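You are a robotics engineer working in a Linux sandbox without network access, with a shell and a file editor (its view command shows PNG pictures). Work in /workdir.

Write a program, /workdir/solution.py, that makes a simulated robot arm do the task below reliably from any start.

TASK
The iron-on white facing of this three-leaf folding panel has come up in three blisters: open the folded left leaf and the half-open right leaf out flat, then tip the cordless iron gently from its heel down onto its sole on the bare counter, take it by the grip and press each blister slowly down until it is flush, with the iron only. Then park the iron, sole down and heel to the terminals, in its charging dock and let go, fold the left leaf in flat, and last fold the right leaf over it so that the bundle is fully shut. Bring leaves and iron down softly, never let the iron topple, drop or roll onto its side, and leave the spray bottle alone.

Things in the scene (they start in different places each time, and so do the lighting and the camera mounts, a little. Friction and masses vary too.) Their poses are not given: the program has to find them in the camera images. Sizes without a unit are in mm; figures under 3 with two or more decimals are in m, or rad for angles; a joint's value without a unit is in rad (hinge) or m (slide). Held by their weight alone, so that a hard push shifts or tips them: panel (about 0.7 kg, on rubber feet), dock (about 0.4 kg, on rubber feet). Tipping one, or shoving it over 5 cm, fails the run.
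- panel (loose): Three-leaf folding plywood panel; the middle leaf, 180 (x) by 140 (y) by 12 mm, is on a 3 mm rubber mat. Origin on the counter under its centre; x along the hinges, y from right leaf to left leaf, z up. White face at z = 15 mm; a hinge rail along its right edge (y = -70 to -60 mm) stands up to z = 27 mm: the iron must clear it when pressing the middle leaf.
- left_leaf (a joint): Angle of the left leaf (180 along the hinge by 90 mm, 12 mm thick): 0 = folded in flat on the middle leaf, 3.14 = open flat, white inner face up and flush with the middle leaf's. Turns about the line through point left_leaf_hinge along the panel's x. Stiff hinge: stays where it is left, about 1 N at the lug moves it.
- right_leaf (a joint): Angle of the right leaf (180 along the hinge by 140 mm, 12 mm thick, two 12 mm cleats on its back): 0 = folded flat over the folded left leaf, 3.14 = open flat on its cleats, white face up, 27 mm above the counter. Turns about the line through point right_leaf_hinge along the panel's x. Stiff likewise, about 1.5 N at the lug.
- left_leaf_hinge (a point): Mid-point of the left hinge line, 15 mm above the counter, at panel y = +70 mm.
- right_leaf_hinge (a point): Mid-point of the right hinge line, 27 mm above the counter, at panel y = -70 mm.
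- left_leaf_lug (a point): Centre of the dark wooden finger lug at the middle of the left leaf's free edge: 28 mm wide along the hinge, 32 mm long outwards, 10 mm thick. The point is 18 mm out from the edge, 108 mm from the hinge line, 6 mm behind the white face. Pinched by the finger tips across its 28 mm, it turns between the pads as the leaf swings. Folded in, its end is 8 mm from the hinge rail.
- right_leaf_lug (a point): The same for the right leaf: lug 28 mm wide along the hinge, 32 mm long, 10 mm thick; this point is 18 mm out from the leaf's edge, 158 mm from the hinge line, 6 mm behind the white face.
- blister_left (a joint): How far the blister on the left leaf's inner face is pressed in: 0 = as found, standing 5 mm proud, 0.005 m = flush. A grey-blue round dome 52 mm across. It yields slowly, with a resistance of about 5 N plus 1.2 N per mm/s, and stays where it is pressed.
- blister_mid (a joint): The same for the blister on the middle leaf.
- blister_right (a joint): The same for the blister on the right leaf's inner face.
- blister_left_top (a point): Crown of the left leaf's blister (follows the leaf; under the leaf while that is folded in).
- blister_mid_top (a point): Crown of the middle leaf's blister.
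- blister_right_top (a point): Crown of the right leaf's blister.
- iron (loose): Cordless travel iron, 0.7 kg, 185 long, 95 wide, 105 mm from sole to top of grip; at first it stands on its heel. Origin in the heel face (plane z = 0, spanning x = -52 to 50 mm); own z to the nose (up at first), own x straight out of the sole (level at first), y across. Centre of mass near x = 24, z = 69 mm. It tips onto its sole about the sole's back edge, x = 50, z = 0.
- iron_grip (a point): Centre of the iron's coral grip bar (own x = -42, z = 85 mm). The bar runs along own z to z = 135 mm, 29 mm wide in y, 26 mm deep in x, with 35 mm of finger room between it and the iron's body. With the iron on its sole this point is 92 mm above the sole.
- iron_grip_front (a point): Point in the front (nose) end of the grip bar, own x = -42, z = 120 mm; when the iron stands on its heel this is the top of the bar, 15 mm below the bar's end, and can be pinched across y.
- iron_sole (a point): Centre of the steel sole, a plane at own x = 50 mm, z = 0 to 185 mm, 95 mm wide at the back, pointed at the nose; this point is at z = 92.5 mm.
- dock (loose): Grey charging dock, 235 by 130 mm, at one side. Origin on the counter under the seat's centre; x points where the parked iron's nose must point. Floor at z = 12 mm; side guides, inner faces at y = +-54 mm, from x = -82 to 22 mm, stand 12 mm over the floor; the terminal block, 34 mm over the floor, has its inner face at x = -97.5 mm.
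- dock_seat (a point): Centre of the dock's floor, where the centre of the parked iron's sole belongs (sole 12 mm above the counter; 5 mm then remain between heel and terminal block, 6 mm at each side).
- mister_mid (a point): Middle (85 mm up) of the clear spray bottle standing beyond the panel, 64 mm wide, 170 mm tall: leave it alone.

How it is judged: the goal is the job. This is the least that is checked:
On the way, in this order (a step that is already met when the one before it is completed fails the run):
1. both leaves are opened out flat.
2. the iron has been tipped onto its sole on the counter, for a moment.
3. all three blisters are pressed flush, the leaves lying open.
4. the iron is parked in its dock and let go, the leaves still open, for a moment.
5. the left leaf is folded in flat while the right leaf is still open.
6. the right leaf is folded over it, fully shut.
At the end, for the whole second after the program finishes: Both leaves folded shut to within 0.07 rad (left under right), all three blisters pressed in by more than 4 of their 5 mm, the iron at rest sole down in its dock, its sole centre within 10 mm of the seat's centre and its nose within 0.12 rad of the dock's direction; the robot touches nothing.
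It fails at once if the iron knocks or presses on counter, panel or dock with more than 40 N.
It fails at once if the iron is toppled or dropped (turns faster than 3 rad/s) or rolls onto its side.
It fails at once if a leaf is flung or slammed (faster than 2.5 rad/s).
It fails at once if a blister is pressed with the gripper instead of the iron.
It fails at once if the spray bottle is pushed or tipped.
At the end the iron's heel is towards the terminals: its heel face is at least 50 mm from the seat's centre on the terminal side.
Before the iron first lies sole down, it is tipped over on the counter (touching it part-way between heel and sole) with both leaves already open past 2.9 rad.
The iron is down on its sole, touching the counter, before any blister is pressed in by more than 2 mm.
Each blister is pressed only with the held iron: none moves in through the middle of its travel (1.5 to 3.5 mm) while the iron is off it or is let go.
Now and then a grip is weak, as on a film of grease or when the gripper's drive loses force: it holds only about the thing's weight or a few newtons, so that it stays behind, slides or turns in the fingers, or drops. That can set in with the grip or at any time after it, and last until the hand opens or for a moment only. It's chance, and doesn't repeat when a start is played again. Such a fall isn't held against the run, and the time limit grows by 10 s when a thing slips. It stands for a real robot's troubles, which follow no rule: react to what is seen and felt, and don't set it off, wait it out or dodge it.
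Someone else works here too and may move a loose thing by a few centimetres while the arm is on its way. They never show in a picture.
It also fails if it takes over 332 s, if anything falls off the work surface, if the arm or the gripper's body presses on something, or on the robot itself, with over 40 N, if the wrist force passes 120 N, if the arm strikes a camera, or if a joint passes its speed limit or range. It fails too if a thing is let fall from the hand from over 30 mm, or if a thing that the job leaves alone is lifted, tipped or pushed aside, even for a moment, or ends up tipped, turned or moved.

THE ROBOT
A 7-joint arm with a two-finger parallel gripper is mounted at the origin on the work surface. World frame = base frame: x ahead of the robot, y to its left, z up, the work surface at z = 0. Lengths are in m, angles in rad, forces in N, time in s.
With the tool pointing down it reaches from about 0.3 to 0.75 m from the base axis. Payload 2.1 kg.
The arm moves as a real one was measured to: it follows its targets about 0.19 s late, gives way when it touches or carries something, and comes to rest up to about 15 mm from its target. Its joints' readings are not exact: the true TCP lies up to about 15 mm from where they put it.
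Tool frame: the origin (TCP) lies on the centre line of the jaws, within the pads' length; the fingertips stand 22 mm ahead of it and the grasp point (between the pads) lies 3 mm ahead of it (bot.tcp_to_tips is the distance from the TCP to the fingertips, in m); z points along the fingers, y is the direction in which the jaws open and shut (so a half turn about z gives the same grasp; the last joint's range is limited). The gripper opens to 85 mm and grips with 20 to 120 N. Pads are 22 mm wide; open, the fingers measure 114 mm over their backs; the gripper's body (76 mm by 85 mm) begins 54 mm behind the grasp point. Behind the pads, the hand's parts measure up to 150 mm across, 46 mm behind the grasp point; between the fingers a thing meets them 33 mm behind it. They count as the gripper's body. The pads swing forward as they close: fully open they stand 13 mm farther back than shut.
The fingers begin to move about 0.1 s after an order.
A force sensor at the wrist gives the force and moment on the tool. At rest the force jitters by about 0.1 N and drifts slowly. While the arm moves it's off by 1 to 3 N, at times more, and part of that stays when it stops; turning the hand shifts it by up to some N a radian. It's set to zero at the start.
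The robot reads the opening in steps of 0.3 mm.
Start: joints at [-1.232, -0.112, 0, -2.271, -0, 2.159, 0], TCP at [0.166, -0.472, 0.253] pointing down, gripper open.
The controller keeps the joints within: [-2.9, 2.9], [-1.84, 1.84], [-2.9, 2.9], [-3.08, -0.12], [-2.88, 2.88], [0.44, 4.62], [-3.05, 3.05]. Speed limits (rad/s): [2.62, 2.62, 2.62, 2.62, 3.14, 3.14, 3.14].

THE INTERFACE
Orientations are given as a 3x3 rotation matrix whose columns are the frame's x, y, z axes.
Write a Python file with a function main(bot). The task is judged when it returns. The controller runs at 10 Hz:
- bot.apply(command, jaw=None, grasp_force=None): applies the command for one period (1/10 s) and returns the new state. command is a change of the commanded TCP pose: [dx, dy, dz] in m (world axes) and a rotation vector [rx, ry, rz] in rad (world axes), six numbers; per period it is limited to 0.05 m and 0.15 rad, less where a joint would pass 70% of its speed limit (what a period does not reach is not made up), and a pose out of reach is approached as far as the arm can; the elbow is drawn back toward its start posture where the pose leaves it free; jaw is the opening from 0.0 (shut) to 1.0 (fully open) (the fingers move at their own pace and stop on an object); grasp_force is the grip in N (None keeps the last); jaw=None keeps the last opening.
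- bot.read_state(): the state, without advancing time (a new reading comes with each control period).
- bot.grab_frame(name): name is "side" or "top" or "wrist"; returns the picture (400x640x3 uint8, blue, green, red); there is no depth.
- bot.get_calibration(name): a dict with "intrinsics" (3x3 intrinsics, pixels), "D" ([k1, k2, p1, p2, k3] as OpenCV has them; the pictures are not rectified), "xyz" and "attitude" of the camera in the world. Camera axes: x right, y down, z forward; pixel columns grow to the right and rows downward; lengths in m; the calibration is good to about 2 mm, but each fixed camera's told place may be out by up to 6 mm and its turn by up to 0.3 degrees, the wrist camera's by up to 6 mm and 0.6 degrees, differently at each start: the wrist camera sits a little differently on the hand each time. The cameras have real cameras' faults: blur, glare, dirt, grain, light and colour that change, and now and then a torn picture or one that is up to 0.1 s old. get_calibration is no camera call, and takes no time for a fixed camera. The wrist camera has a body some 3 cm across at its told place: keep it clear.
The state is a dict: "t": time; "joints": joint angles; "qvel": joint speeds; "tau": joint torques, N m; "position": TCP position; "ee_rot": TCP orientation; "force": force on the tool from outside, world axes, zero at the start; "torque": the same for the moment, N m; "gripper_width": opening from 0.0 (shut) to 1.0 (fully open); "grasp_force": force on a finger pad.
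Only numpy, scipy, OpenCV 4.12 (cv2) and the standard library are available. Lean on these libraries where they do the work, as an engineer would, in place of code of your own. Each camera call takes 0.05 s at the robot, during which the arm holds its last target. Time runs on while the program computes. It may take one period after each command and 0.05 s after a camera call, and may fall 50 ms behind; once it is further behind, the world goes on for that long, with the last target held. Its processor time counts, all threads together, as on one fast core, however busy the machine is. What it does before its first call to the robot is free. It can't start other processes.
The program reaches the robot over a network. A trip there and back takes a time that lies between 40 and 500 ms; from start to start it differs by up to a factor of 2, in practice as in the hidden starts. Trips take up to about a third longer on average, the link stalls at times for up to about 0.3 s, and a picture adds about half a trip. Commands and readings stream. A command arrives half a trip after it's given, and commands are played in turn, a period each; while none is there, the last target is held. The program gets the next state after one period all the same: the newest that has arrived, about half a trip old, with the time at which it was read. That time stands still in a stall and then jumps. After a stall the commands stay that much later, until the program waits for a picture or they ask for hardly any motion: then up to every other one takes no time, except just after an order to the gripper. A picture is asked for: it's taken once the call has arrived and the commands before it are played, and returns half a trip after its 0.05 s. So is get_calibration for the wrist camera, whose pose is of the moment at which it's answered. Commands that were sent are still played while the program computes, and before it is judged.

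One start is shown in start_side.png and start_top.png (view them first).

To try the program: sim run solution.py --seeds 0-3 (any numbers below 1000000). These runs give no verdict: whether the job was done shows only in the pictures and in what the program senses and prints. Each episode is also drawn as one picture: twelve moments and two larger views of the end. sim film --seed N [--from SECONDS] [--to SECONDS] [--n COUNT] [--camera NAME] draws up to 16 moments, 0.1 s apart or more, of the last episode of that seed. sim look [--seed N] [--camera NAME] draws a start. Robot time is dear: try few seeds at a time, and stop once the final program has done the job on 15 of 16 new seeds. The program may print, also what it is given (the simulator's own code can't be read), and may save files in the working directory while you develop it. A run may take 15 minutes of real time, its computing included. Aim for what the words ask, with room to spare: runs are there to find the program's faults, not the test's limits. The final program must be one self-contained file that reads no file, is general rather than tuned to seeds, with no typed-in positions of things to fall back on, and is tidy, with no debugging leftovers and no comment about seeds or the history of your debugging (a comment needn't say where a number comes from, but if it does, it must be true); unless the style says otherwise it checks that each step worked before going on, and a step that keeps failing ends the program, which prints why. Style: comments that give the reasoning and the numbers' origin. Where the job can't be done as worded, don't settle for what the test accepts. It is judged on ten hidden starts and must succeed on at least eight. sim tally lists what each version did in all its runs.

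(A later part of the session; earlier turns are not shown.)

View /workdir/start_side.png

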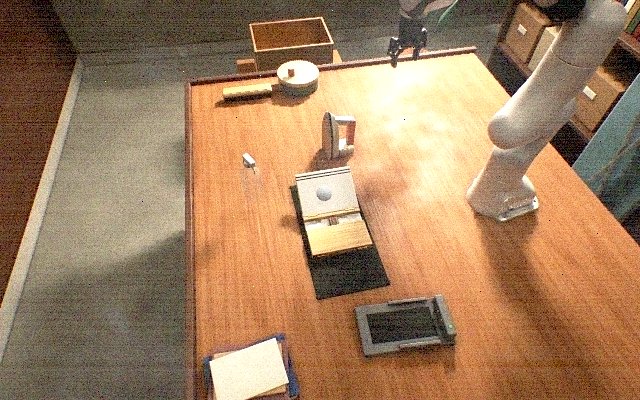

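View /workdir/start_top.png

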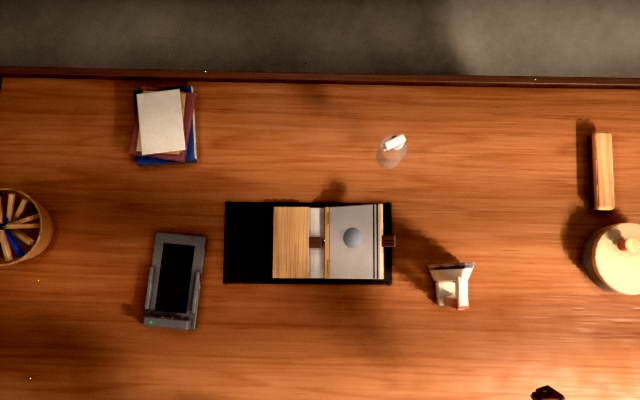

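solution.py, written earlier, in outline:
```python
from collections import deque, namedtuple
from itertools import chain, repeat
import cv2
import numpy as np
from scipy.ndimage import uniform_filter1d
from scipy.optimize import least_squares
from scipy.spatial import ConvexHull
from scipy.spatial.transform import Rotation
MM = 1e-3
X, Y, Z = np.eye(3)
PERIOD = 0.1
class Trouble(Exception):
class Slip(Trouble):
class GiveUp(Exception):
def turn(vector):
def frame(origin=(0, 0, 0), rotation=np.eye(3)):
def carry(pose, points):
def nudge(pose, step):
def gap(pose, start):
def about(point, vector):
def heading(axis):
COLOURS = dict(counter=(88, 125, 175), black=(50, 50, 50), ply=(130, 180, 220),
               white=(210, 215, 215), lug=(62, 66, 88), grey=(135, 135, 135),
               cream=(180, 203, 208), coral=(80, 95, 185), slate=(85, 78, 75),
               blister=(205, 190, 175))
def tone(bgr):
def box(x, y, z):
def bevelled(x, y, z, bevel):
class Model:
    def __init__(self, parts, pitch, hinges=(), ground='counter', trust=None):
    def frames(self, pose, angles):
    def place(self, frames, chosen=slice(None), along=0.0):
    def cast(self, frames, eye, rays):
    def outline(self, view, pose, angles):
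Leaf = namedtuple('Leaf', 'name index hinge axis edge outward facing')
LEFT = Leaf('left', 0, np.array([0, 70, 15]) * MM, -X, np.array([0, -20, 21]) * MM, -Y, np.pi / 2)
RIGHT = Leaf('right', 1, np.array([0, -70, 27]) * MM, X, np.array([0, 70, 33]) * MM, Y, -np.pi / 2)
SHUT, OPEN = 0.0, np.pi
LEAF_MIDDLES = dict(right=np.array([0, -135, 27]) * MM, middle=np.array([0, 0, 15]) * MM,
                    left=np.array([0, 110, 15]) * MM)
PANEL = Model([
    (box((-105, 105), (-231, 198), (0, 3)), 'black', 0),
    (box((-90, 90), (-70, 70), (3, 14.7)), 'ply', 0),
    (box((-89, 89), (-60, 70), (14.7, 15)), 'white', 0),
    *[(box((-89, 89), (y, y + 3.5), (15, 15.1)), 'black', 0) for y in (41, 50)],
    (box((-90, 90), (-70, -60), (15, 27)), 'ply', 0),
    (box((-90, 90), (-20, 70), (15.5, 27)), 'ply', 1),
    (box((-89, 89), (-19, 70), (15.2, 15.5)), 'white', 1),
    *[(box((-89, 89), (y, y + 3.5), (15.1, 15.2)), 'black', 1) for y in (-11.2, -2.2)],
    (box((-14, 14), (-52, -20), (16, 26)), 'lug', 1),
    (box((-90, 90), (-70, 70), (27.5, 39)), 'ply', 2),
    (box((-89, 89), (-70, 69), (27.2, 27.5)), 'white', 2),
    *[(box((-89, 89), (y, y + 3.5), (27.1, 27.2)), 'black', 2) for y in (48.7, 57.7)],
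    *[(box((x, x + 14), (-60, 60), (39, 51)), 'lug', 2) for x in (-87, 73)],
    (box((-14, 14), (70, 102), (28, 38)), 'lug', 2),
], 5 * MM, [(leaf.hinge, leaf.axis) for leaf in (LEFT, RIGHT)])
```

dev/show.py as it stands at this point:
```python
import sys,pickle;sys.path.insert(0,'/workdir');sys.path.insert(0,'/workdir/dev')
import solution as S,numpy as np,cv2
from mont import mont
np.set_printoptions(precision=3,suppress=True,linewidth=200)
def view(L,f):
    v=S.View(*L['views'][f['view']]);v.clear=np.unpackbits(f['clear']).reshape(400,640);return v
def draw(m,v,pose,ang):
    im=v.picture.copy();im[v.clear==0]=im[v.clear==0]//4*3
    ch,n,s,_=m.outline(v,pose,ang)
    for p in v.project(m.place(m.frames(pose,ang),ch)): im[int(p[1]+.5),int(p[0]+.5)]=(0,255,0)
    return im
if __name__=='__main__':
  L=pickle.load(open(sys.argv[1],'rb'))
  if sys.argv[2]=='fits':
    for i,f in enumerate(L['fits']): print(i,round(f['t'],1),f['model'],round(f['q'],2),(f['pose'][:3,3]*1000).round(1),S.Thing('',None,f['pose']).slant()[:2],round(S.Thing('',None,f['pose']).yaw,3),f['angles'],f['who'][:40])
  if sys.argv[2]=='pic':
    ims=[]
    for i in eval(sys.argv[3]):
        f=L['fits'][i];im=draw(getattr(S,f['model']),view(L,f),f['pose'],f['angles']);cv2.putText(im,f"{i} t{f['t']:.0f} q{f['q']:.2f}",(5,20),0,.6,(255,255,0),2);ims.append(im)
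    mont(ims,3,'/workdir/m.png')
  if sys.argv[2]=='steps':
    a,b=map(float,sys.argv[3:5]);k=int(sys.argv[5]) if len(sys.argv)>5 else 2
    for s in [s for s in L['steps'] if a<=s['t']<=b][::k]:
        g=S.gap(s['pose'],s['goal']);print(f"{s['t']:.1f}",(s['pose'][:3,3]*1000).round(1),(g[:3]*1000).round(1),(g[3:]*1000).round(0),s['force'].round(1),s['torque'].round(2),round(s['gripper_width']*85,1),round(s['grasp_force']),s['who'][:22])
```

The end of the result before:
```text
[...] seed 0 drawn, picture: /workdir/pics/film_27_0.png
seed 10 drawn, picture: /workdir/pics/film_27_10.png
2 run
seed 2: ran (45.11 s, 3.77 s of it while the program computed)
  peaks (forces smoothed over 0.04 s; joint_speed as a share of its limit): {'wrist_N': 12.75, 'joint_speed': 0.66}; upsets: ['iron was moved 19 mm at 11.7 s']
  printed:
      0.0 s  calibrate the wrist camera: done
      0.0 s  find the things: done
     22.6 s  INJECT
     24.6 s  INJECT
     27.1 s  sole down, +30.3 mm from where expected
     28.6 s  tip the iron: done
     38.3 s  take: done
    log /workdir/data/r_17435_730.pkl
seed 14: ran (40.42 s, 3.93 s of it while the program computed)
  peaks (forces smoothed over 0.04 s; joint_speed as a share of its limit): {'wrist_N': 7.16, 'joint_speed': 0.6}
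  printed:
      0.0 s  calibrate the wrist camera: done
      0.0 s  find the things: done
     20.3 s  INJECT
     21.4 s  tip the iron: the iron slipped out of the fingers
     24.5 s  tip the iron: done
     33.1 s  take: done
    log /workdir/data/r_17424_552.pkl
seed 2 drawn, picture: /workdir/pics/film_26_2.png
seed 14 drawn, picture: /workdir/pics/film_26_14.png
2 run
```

```bash
cd /workdir && python3 dev/show.py data/r_17553_860.pkl fits | grep IRON | awk '{printf "%s:%s:%s ",$1,$2,$4}'; python3 dev/show.py data/r_17553_860.pkl fits | tail -8; python3 - <<'E'
import sys;sys.path.insert(0,'dev')
from show import *
L=pickle.load(open('data/r_17553_860.pkl','rb'))
best={}
for i,f in enumerate(L['fits']):
    if f['model']=='IRON' and f['view']>1:
        k=round(f['t']/7)
        if k not in best or f['q']>best[k][1]['q']: best[k]=(i,f)
ims=[]
for i,f in list(best.values()):
    v=view(L,f);m=S.IRON;ch,n,fl,ln=m.outline(v,f['pose'],f['angles']);px=v.project(m.place(m.frames(f['pose'],f['angles']),ch))
    o,w=S.find_edges(v,px,n,fl,3);im=cv2.resize(v.picture,None,fx=2,fy=2)
    for p,a,b in zip(px,o,w): cv2.circle(im,(int(p[0]*2+1),int(p[1]*2+1)),2,(0,200,0) if abs(a)<1.5 and b>.6 else (255,0,0) if abs(a)<1.5 and b>.15 else (0,0,0),-1)
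    im=im[0:700,400:1000].copy();cv2.putText(im,f"{i} t{f['t']:.0f} q{f['q']:.2f}",(5,20),0,.6,(0,0,0),2);ims.append(im)
mont(ims[:6]+ims[-2:],4,'m.png')
E
```

View /workdir/m.png

```text
2:0.0:0.79 11:53.7:0.69 12:53.7:0.7 13:57.5:0.54 14:57.5:0.53 15:57.8:0.55 16:57.8:0.55 17:58.5:0.57 18:58.5:0.56 19:74.7:0.44 20:74.7:0.44 21:75.0:0.51 22:75.0:0.51 23:75.7:0.47 24:75.7:0.48 25:91.7:0.46 26:91.7:0.46 27:92.1:0.46 28:92.1:0.46 29:92.9:0.46 30:92.9:0.46 31:95.3:0.45 32:95.3:0.45 33:95.6:0.43 34:95.6:0.52 35:96.2:0.45 36:96.2:0.53 37:98.7:0.57 38:98.7:0.57 39:98.9:0.58 40:98.9:0.58 41:99.6:0.58 42:99.6:0.57 44:124.2:0.55 45:124.2:0.55 46:124.6:0.49 47:124.6:0.5 48:125.4:0.49 49:125.4:0.49 50:128.0:0.54 51:128.0:0.55 52:128.3:0.56 53:128.3:0.55 54:128.9:0.56 55:128.9:0.56 61:163.2:0.5 62:163.2:0.51 63:163.6:0.52 64:163.6:0.52 65:164.4:0.46 66:164.4:0.46 67:167.1:0.44 68:167.1:0.44 69:167.4:0.43 70:167.4:0.43 71:168.0:0.43 72:168.0:0.43 73:172.0:0.4 74:172.0:0.4 75:172.4:0.42 76:172.4:0.42 77:173.1:0.41 78:173.1:0.41 79:178.1:0.41 80:178.1:0.41 81:178.5:0.4 82:178.5:0.4 83:179.2:0.4 84:179.2:0.4 77 173.1 IRON 0.41 [368.1 370.8  78.4] [ 0.002 -0.042] -0.18 [] locate<take_iron<park<attempt
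78 173.1 IRON 0.41 [368.  370.8  78.4] [ 0.002 -0.042] -0.18 [] locate<take_iron<park<attempt
79 178.1 IRON 0.41 [366.3 370.4  80.7] [ 0.002 -0.046] -0.178 [] locate<take_iron<park<attempt
80 178.1 IRON 0.41 [366.3 370.4  80.7] [ 0.002 -0.046] -0.177 [] locate<take_iron<park<attempt
81 178.5 IRON 0.4 [367.2 370.8  79.9] [ 0.001 -0.045] -0.179 [] locate<take_iron<park<attempt
82 178.5 IRON 0.4 [367.1 370.8  79.9] [ 0.001 -0.045] -0.179 [] locate<take_iron<park<attempt
83 179.2 IRON 0.4 [367.2 370.8  79.9] [ 0.001 -0.045] -0.179 [] locate<take_iron<park<attempt
84 179.2 IRON 0.4 [367.1 370.8  79.9] [ 0.001 -0.045] -0.179 [] locate<take_iron<park<attempt
```

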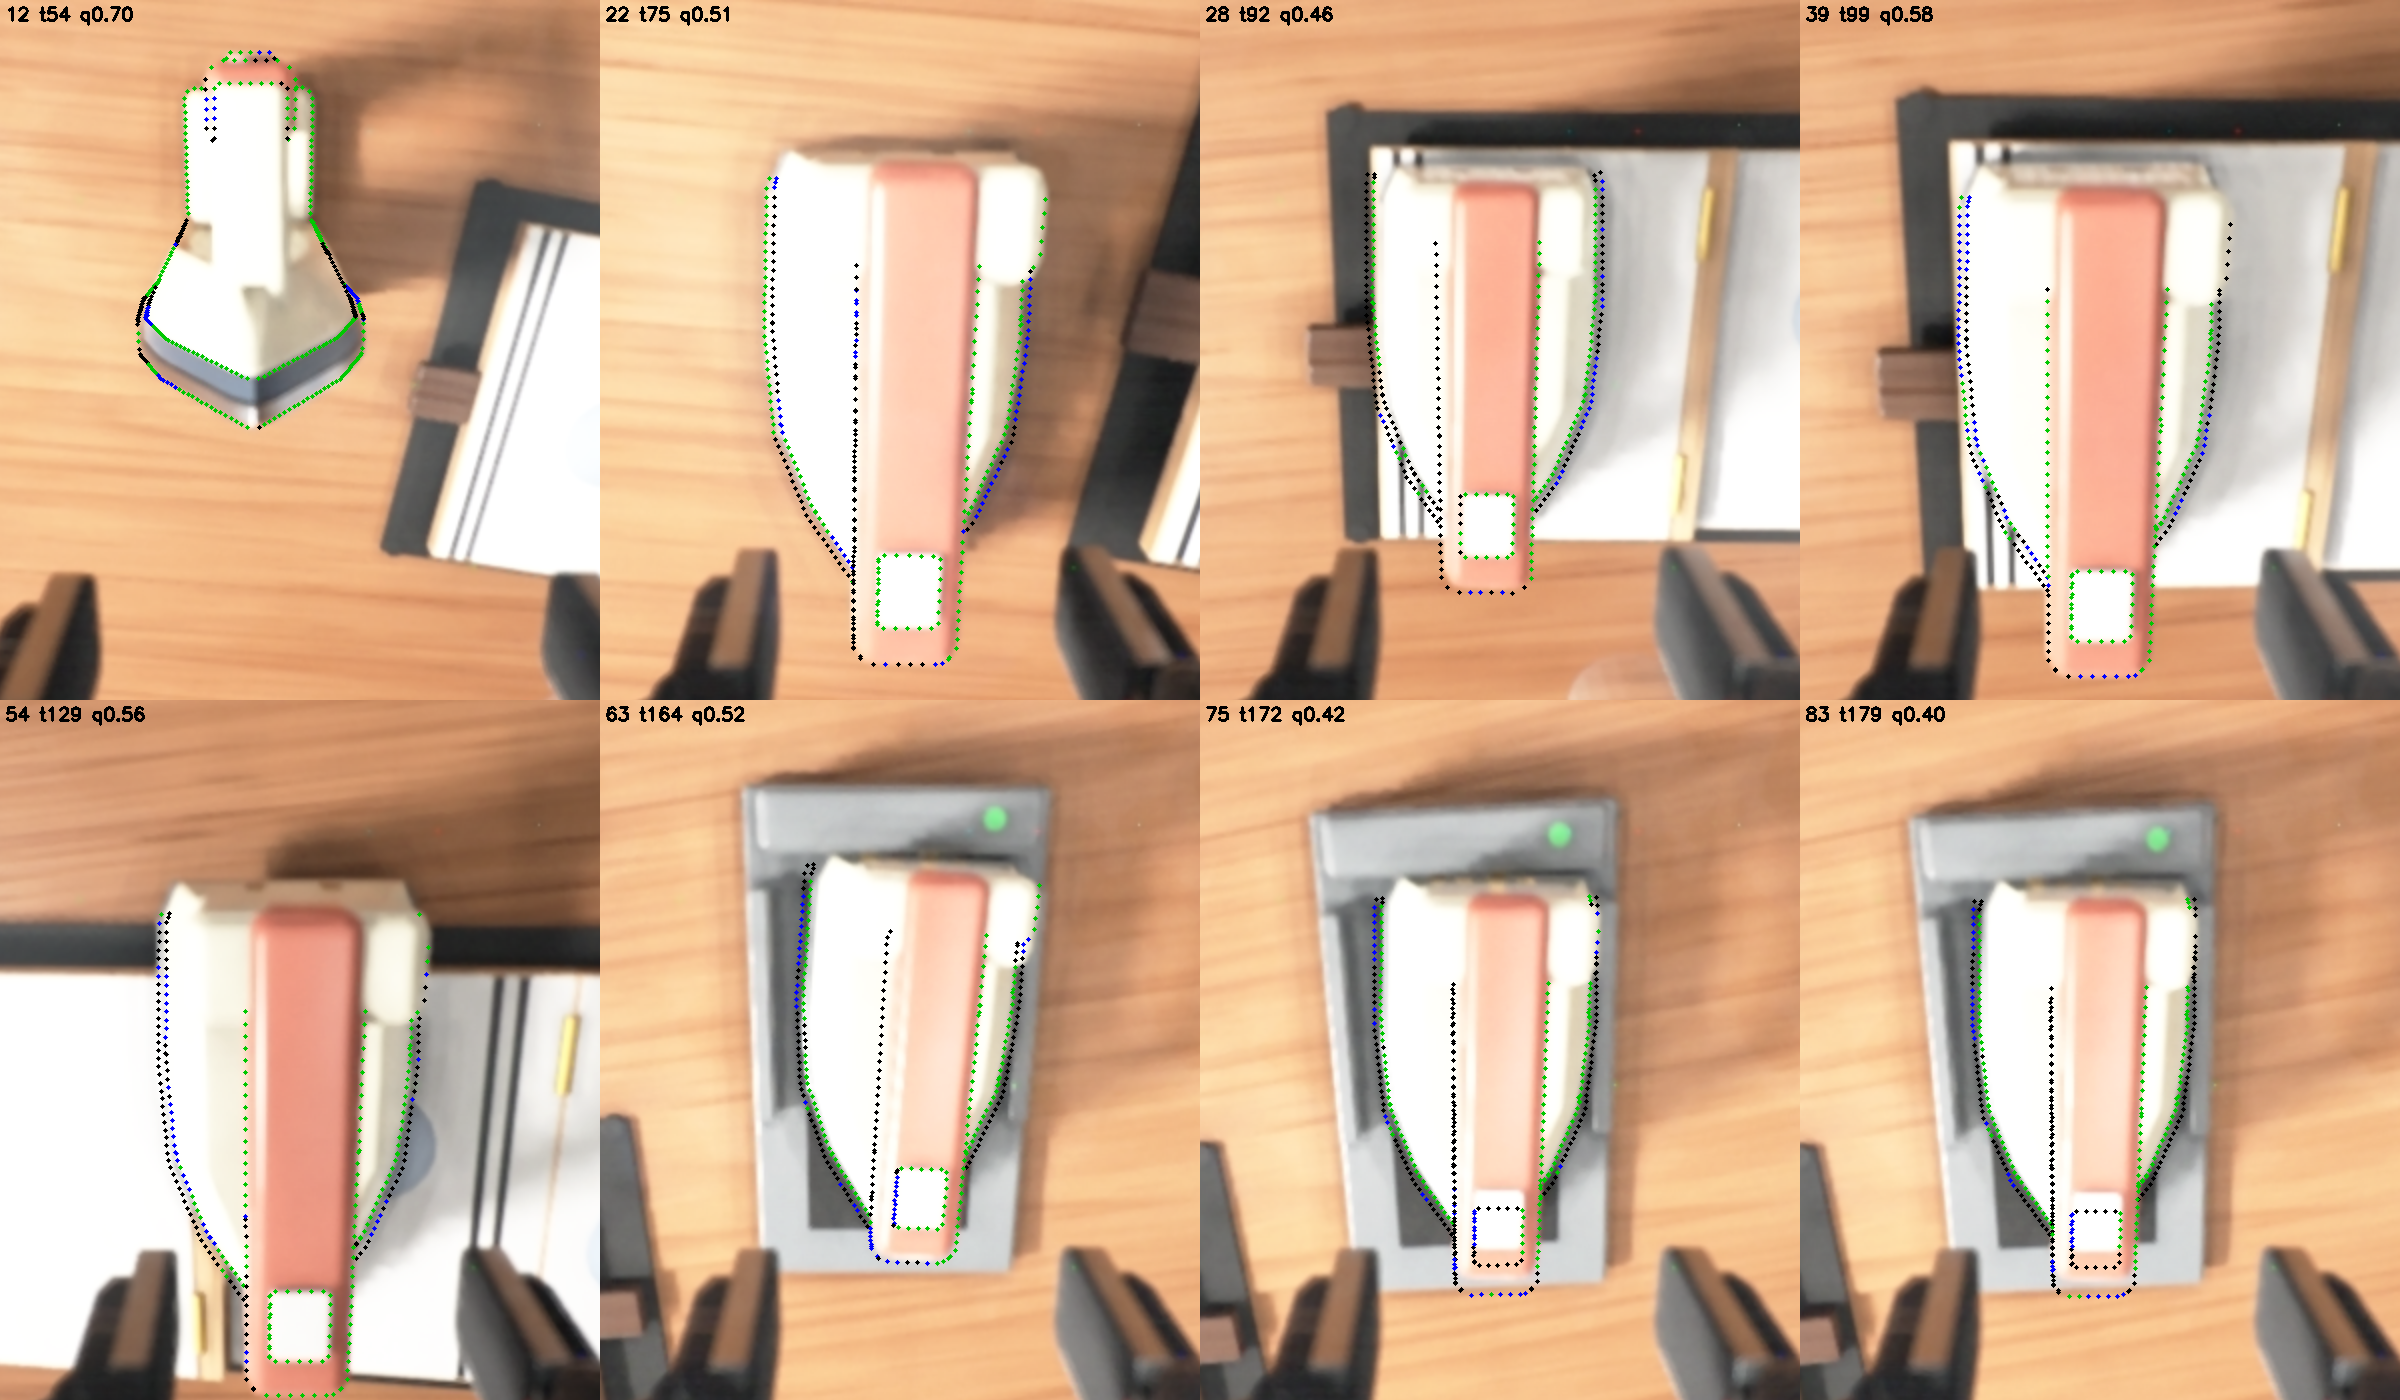

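```bash
cd /workdir && cat > dev/t9.py <<'E'
from show import *
from solution import *
import glob
cases=[]
for fn in ['r_17143_86','r_17144_913','r_17009_86','r_17011_623','r_17010_913','r_17266_249','r_17553_860','r_17561_217']:
    L=pickle.load(open(f'data/{fn}.pkl','rb'));best={}
    for i,f in enumerate(L['fits']):
        if f['model']=='IRON' and f['view']>1:
            k=round(f['t']/4)
            if k not in best or f['q']>best[k]['q']: best[k]=f
    cases+=[(fn,f,view(L,f)) for f in best.values()]
def make(end,hw=13):
    P=list(IRON_PARTS)
    P[3]=(bevelled((-55,-29),(-14.4,14.4),(end+1,135),4),'coral',0)
    P.append((box((-54,-52.1),(-hw,hw),(end,25)),'coral',0))
    P[2]=(bevelled((-52, 8), (-29, 29), (-3, 25), 3), 'cream', 0)
    return Model(P,3*MM,trust=lambda x,y,z:(z>5)|((x<-52)&(abs(y)<11)))
if __name__=='__main__':
  ms=[IRON]+[make(e) for e in (-2,0,2)];ims=[];Q=[]
  for fn,f,v in cases:
    row=[]
    for m in ms:
        _,p,_=search(m,v,[(f['pose'],())],15*MM,1.5);q,p,_=refine(m,v,p,np.zeros(0),f['spread'])
        row.append((q,(np.linalg.inv(f['pose'])@p@np.r_[GRIP,1]-np.r_[GRIP,1])[:3]*1000))
        if m is ms[2] and f['pose'][2,2]<.7: ims.append(draw(m,v,p,())[:350,200:500])
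    Q.append([r[0] for r in row])
    print(fn,f"{f['t']:.0f}",'S' if f['pose'][2,2]>.7 else 'L',f['who'][7:20],*[f"| {q:.2f} {d.round(1)}" for q,d in row])
  print(np.mean(Q,0));mont(ims[::2][:12],6,'m.png')
E
cd dev && sed -i "s#data/#/workdir/data/#; s#'m.png'#'/workdir/m.png'#" t9.py && python3 t9.py
```

View /workdir/m.png

```text
r_17143_86 14 S home_in<tip_i | 0.87 [-0.   0.  -0.1] | 0.88 [-0.2  0.  -0. ] | 0.89 [0.4 0.  0. ] | 0.90 [-0.6  0.   0.1]
r_17143_86 30 L home_in<take_ | 0.93 [0. 0. 0.] | 0.93 [-0.   0.1  0. ] | 0.91 [-2.  -0.1 -1.9] | 0.92 [1.9 0.2 2. ]
r_17143_86 58 L check_parked< | 0.70 [ 0.  0. -0.] | 0.72 [2.4 0.1 1.9] | 0.73 [0.1 0.  0. ] | 0.72 [-2.  -0.1 -1.8]
r_17144_913 10 S tip_iron<atte | 0.82 [ 0.1 -0.  -0.1] | 0.82 [ 0.1 -0.  -0.1] | 0.82 [ 0.1 -0.  -0.1] | 0.82 [ 0.1 -0.  -0.1]
r_17144_913 15 S home_in<tip_i | 0.70 [-0. -0. -0.] | 0.71 [-0.  0. -0.] | 0.72 [ 0.5  0.  -0. ] | 0.72 [-0.2 -0.   0. ]
r_17144_913 30 L home_in<take_ | 0.73 [ 0.  0. -0.] | 0.75 [0.7 0.1 0.6] | 0.75 [-1.1 -0.  -1.2] | 0.69 [-2.4 -0.1 -3.1]
r_17144_913 58 L check_parked< | 0.60 [-0. -0. -0.] | 0.65 [3.3 0.1 2.2] | 0.64 [0.3 0.  0.2] | 0.62 [-2.3 -0.1 -1.8]
r_17009_86 53 S home_in<tip_i | 0.88 [ 0.3  0.  -0.1] | 0.88 [-0.3  0.   0.1] | 0.89 [-0.1  0.   0. ] | 0.91 [-1.2  0.  -0.1]
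r_17009_86 68 L home_in<take_ | 0.94 [-0.1 -0.  -0.1] | 0.94 [0.1 0.  0.1] | 0.95 [-1.9 -0.1 -1.8] | 0.84 [-2.4 -0.2 -3.7]
r_17009_86 120 L check_parked< | 0.69 [ 0.  0. -0.] | 0.67 [1.2 0.  2. ] | 0.73 [ 0.1 -0.   0.1] | 0.70 [-1.2 -0.  -1.8]
r_17011_623 53 S tip_iron<atte | 0.84 [-0. -0. -0.] | 0.84 [-0. -0. -0.] | 0.84 [-0. -0. -0.] | 0.84 [-0. -0. -0.]
r_17011_623 56 S home_in<tip_i | 0.78 [-0.1 -0.   0. ] | 0.79 [-0.6 -0.   0.1] | 0.79 [-0.1  0.   0. ] | 0.79 [-0.7 -0.   0.2]
r_17011_623 72 L home_in<take_ | 0.84 [-0. -0. -0.] | 0.83 [1.4 0.1 1.2] | 0.83 [-0.3 -0.  -0.3] | 0.80 [-0.1 -0.  -0.1]
r_17011_623 122 L check_parked< | 0.66 [ 0.  0. -0.] | 0.67 [3.6 0.2 2.3] | 0.68 [0.6 0.1 0.4] | 0.70 [-1.7 -0.1 -1.4]
r_17010_913 51 S tip_iron<atte | 0.75 [0. 0. 0.] | 0.75 [0. 0. 0.] | 0.75 [0. 0. 0.] | 0.75 [0. 0. 0.]
r_17010_913 69 L home_in<take_ | 0.81 [ 0.  0. -0.] | 0.83 [0.6 0.  0.5] | 0.81 [-0.9 -0.  -1.3] | 0.76 [-2.  -0.1 -3.2]
r_17010_913 119 L check_parked< | 0.62 [ 0. -0.  0.] | 0.65 [4.5 0.2 2.8] | 0.66 [1.3 0.  0.8] | 0.65 [-1.5 -0.1 -1.1]
r_17266_249 52 S tip_iron<atte | 0.85 [0. 0. 0.] | 0.85 [ 0.  0. -0.] | 0.85 [ 0.  0. -0.] | 0.85 [ 0.  0. -0.]
r_17266_249 55 S home_in<tip_i | 0.71 [-0. -0.  0.] | 0.72 [-0.1  0.   0. ] | 0.71 [0. 0. 0.] | 0.71 [-0.1 -0.   0. ]
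r_17266_249 72 L home_in<take_ | 0.85 [ 0.  0. -0.] | 0.86 [0.1 0.  0.1] | 0.85 [-1.6 -0.1 -1.7] | 0.80 [-0.1  0.  -0.1]
r_17266_249 86 L take_iron<pre | 0.78 [0.4 0.1 0.3] | 0.78 [1.5 0.2 0.9] | 0.79 [-1.2 -0.1 -1. ] | 0.74 [-1.6 -0.2 -2.8]
r_17266_249 113 L take_iron<pre | 0.72 [0.4 0.  0.2] | 0.67 [1.3 0.1 2.2] | 0.72 [0.6 0.1 0.4] | 0.72 [-1.1 -0.  -1.2]
r_17266_249 114 L home_in<take_ | 0.73 [0.1 0.  0.1] | 0.75 [-0.9 -0.  -0.8] | 0.72 [-2.1 -0.2 -2.6] | 0.70 [-0.1  0.  -0. ]
r_17266_249 150 L take_iron<par | 0.71 [ 0.4 -0.   0.2] | 0.68 [ 1.7 -0.2  3. ] | 0.73 [ 2.  -0.2  1.2] | 0.72 [-0.8  0.  -0.7]
r_17266_249 152 L home_in<take_ | 0.73 [-0. -0. -0.] | 0.72 [2.1 0.2 1.6] | 0.75 [-0.5 -0.  -0.4] | 0.72 [-1.9 -0.1 -2.3]
r_17266_249 171 L check_parked< | 0.64 [ 0.1 -0.  -0. ] | 0.72 [2.4 0.2 1.9] | 0.67 [ 0.  0. -0.] | 0.67 [-3.3 -0.3 -2.1]
r_17553_860 54 S tip_iron<atte | 0.70 [ 0.  0. -0.] | 0.70 [ 0.  0. -0.] | 0.70 [ 0.  0. -0.] | 0.70 [ 0.  0. -0.]
r_17553_860 58 S home_in<tip_i | 0.55 [-0.2 -0.   0.1] | 0.58 [0.3 0.  0.1] | 0.56 [-1.  -0.1  0.3] | 0.55 [-1.3 -0.1  0.4]
r_17553_860 58 S home_in<tip_i | 0.56 [-0.2 -0.   0.2] | 0.56 [-0.7 -0.1  0.3] | 0.56 [-1.  -0.1  0.3] | 0.57 [-2.  -0.2  0.5]
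r_17553_860 75 L home_in<take_ | 0.50 [-0.2 -0.  -0.3] | 0.56 [1.5 0.3 1.2] | 0.52 [-0.6 -0.1 -0.7] | 0.56 [-3.2 -0.4 -2.7]
r_17553_860 92 L take_iron<pre | 0.46 [-0. -0. -0.] | 0.47 [-2.5 -0.2 -1.9] | 0.44 [-0.2  0.  -0.1] | 0.45 [0.  0.1 0. ]
r_17553_860 96 L home_in<take_ | 0.52 [0.9 0.1 0.6] | 0.58 [-1.  -0.1 -0.9] | 0.55 [-3.4 -0.4 -2.8] | 0.50 [0.5 0.  0.3]
r_17553_860 99 L home_in<take_ | 0.58 [-0.1 -0.  -0.1] | 0.61 [0.3 0.1 0.3] | 0.60 [-2.1 -0.2 -1.7] | 0.55 [-1.4 -0.1 -3.4]
r_17553_860 124 L take_iron<pre | 0.55 [-0.2 -0.1 -0.1] | 0.59 [1.6 0.4 1. ] | 0.58 [-1.2 -0.3 -0.8] | 0.54 [-1.8 -0.4 -2.7]
r_17553_860 129 L home_in<take_ | 0.56 [0.1 0.  0.1] | 0.59 [-0.6 -0.  -0.5] | 0.59 [-3.  -0.3 -2.5] | 0.53 [ 0.1  0.  -3.9]
r_17553_860 164 L take_iron<par | 0.52 [0.4 0.1 0.2] | 0.51 [2.2 0.4 1.2] | 0.53 [-1.1 -0.1 -0.6] | 0.49 [1.2 0.3 2.8]
r_17553_860 167 L home_in<take_ | 0.44 [0.1 0.  0. ] | 0.43 [0.3 0.  4.8] | 0.44 [-0.  0.  3.] | 0.45 [1.6 0.2 1.4]
r_17553_860 172 L take_iron<par | 0.41 [1.2 0.1 0.9] | 0.45 [ 0.8  0.3 -1.4] | 0.45 [ 0.8  0.2 -3.2] | 0.47 [ 3.2  0.4 -4.7]
r_17553_860 178 L take_iron<par | 0.41 [0.4 0.1 0.3] | 0.46 [ 0.1  0.2 -1.2] | 0.45 [ 0.5  0.2 -2.9] | 0.40 [0.8 0.2 0.7]
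r_17561_217 53 S tip_iron<atte | 0.89 [-0.  0. -0.] | 0.89 [-0.  0. -0.] | 0.89 [-0.  0. -0.] | 0.89 [-0.  0. -0.]
r_17561_217 56 S home_in<tip_i | 0.77 [-0.2 -0.   0.1] | 0.78 [-0.2 -0.   0.1] | 0.77 [ 0.4  0.  -0.1] | 0.77 [-0.6 -0.   0.2]
r_17561_217 72 L home_in<take_ | 0.82 [-0.  0. -0.] | 0.83 [0.3 0.  0.3] | 0.81 [-1.3 -0.1 -1.1] | 0.78 [-0.1  0.  -0.1]
r_17561_217 86 L take_iron<pre | 0.71 [ 0.1 -0.   0.1] | 0.67 [3.  0.1 2.9] | 0.73 [1.9 0.  1.1] | 0.73 [-0.8  0.  -0.8]
r_17561_217 108 L take_iron<pre | 0.72 [-0. -0.  0.] | 0.74 [0.8 0.2 0.5] | 0.76 [-2.  -0.5 -1.3] | 0.71 [-4.7 -1.2 -3.4]
r_17561_217 110 L home_in<take_ | 0.76 [ 0. -0.  0.] | 0.80 [-0.6  0.  -0.5] | 0.78 [-2.  -0.  -2.4] | 0.75 [-1.1 -0.  -4.1]
r_17561_217 142 L take_iron<par | 0.70 [0.1 0.  0.1] | 0.67 [6.  0.9 2.9] | 0.73 [1.5 0.3 0.8] | 0.73 [-1.3 -0.1 -1.1]
r_17561_217 161 L check_parked< | 0.64 [-0.1  0.  -0.1] | 0.65 [2.  0.1 1.4] | 0.67 [-0.9 -0.  -0.6] | 0.64 [-2.4 -0.1 -2.5]
[0.695 0.705 0.709 0.692]
```

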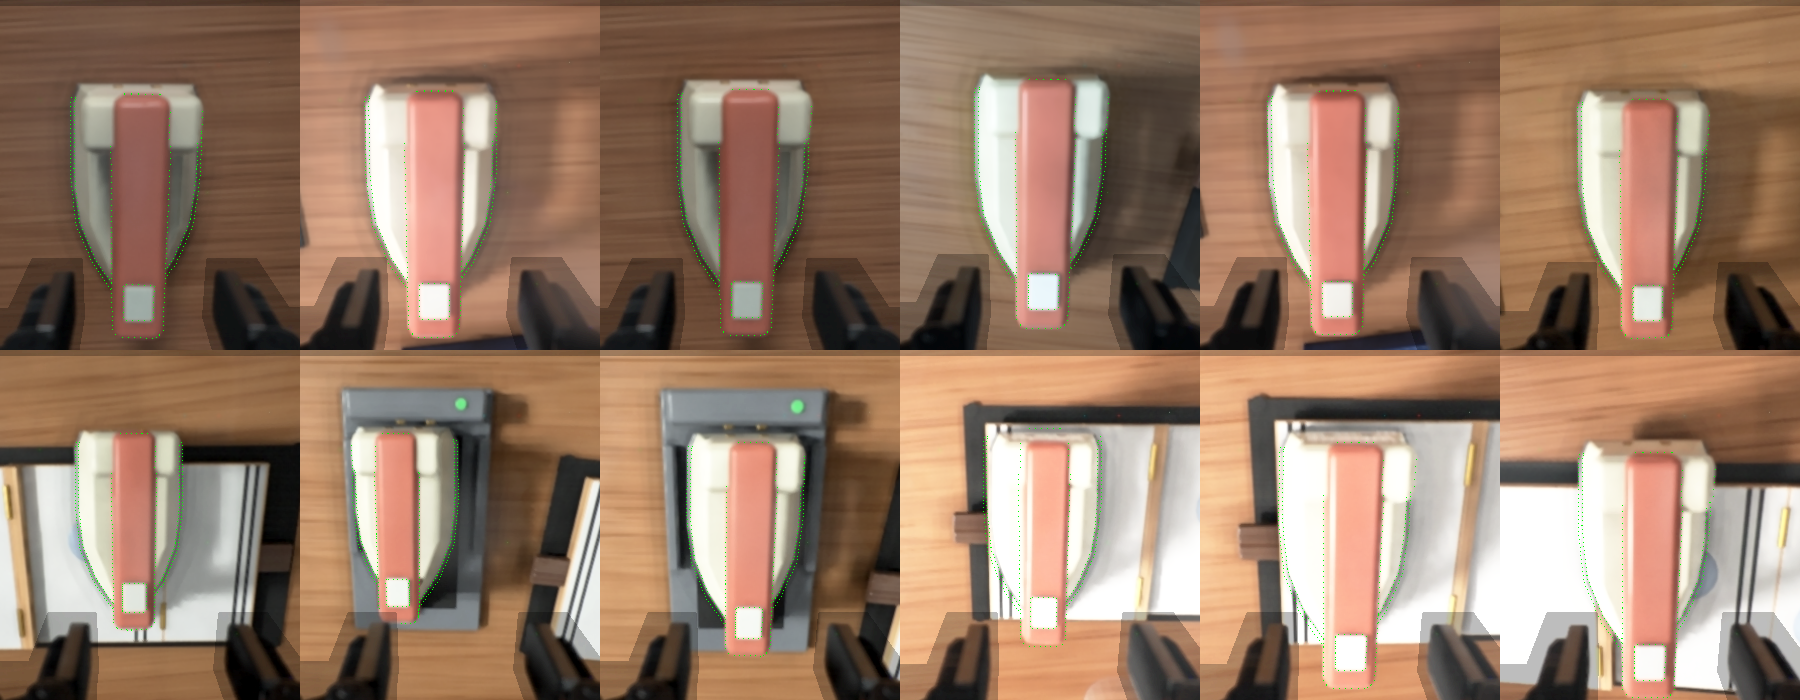

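```bash
cd /workdir/dev && cat > t10.py <<'E'
from show import *
from solution import *
import glob
ims=[]
for fn in sorted(glob.glob('/workdir/data/r_1*.pkl')):
    L=pickle.load(open(fn,'rb'));best={}
    for f in L['fits']:
        if 'check_leaves<find' in f['who'] or 'check_leaves<check_b' in f['who']: best[f['view']]=f
    for f in best.values():
        v=view(L,f)
        r=[search(DOMES[0],v,[(f['pose']@frame(m),())],35*MM,1.5)[0] for m in LEAF_MIDDLES.values()]
        print(fn[-13:],f['who'][33:40],np.round(r,2))
        if '860' in fn: ims.append(v.picture)
mont(ims[-3:],3,'/workdir/m.png')
E
python3 t10.py
```

View /workdir/m.png

```text
15010_743.pkl find_bl [0.9  0.94 0.96]
15010_743.pkl find_bl [0.2  0.21 0.3 ]
15731_860.pkl find_bl [0.5  0.59 0.71]
_15732_86.pkl find_bl [0.94 0.94 0.95]
15972_860.pkl find_bl [0.51 0.6  0.74]
15972_860.pkl check_b [0.17 0.2  0.28]
15974_118.pkl find_bl [0.93 0.96 0.96]
15974_118.pkl check_b [0.15 0.15 0.24]
16728_199.pkl find_bl [0.81 0.96 0.93]
16728_199.pkl check_b [0.11 0.2  0.22]
_16746_86.pkl find_bl [0.94 0.95 0.91]
_16746_86.pkl check_b [0.15 0.23 0.23]
16754_118.pkl find_bl [0.93 0.96 0.96]
16754_118.pkl check_b [0.15 0.15 0.25]
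16764_860.pkl find_bl [0.5  0.59 0.7 ]
16764_860.pkl check_b [0.19 0.2  0.27]
_17009_86.pkl find_bl [0.94 0.95 0.93]
_17009_86.pkl check_b [0.17 0.23 0.24]
17010_913.pkl find_bl [0.9  0.96 0.94]
17010_913.pkl check_b [0.17 0.18 0.25]
17011_623.pkl find_bl [0.91 0.94 0.97]
17011_623.pkl check_b [0.15 0.22 0.25]
17266_249.pkl find_bl [0.89 0.92 0.92]
17266_249.pkl check_b [0.2  0.22 0.23]
17292_217.pkl find_bl [0.95 0.93 0.94]
17292_217.pkl check_b [0.2  0.3  0.23]
17292_217.pkl check_b [0.21 0.2  0.23]
17553_860.pkl find_bl [0.46 0.57 0.67]
17561_217.pkl find_bl [0.94 0.93 0.94]
17561_217.pkl check_b [0.21 0.21 0.22]
```

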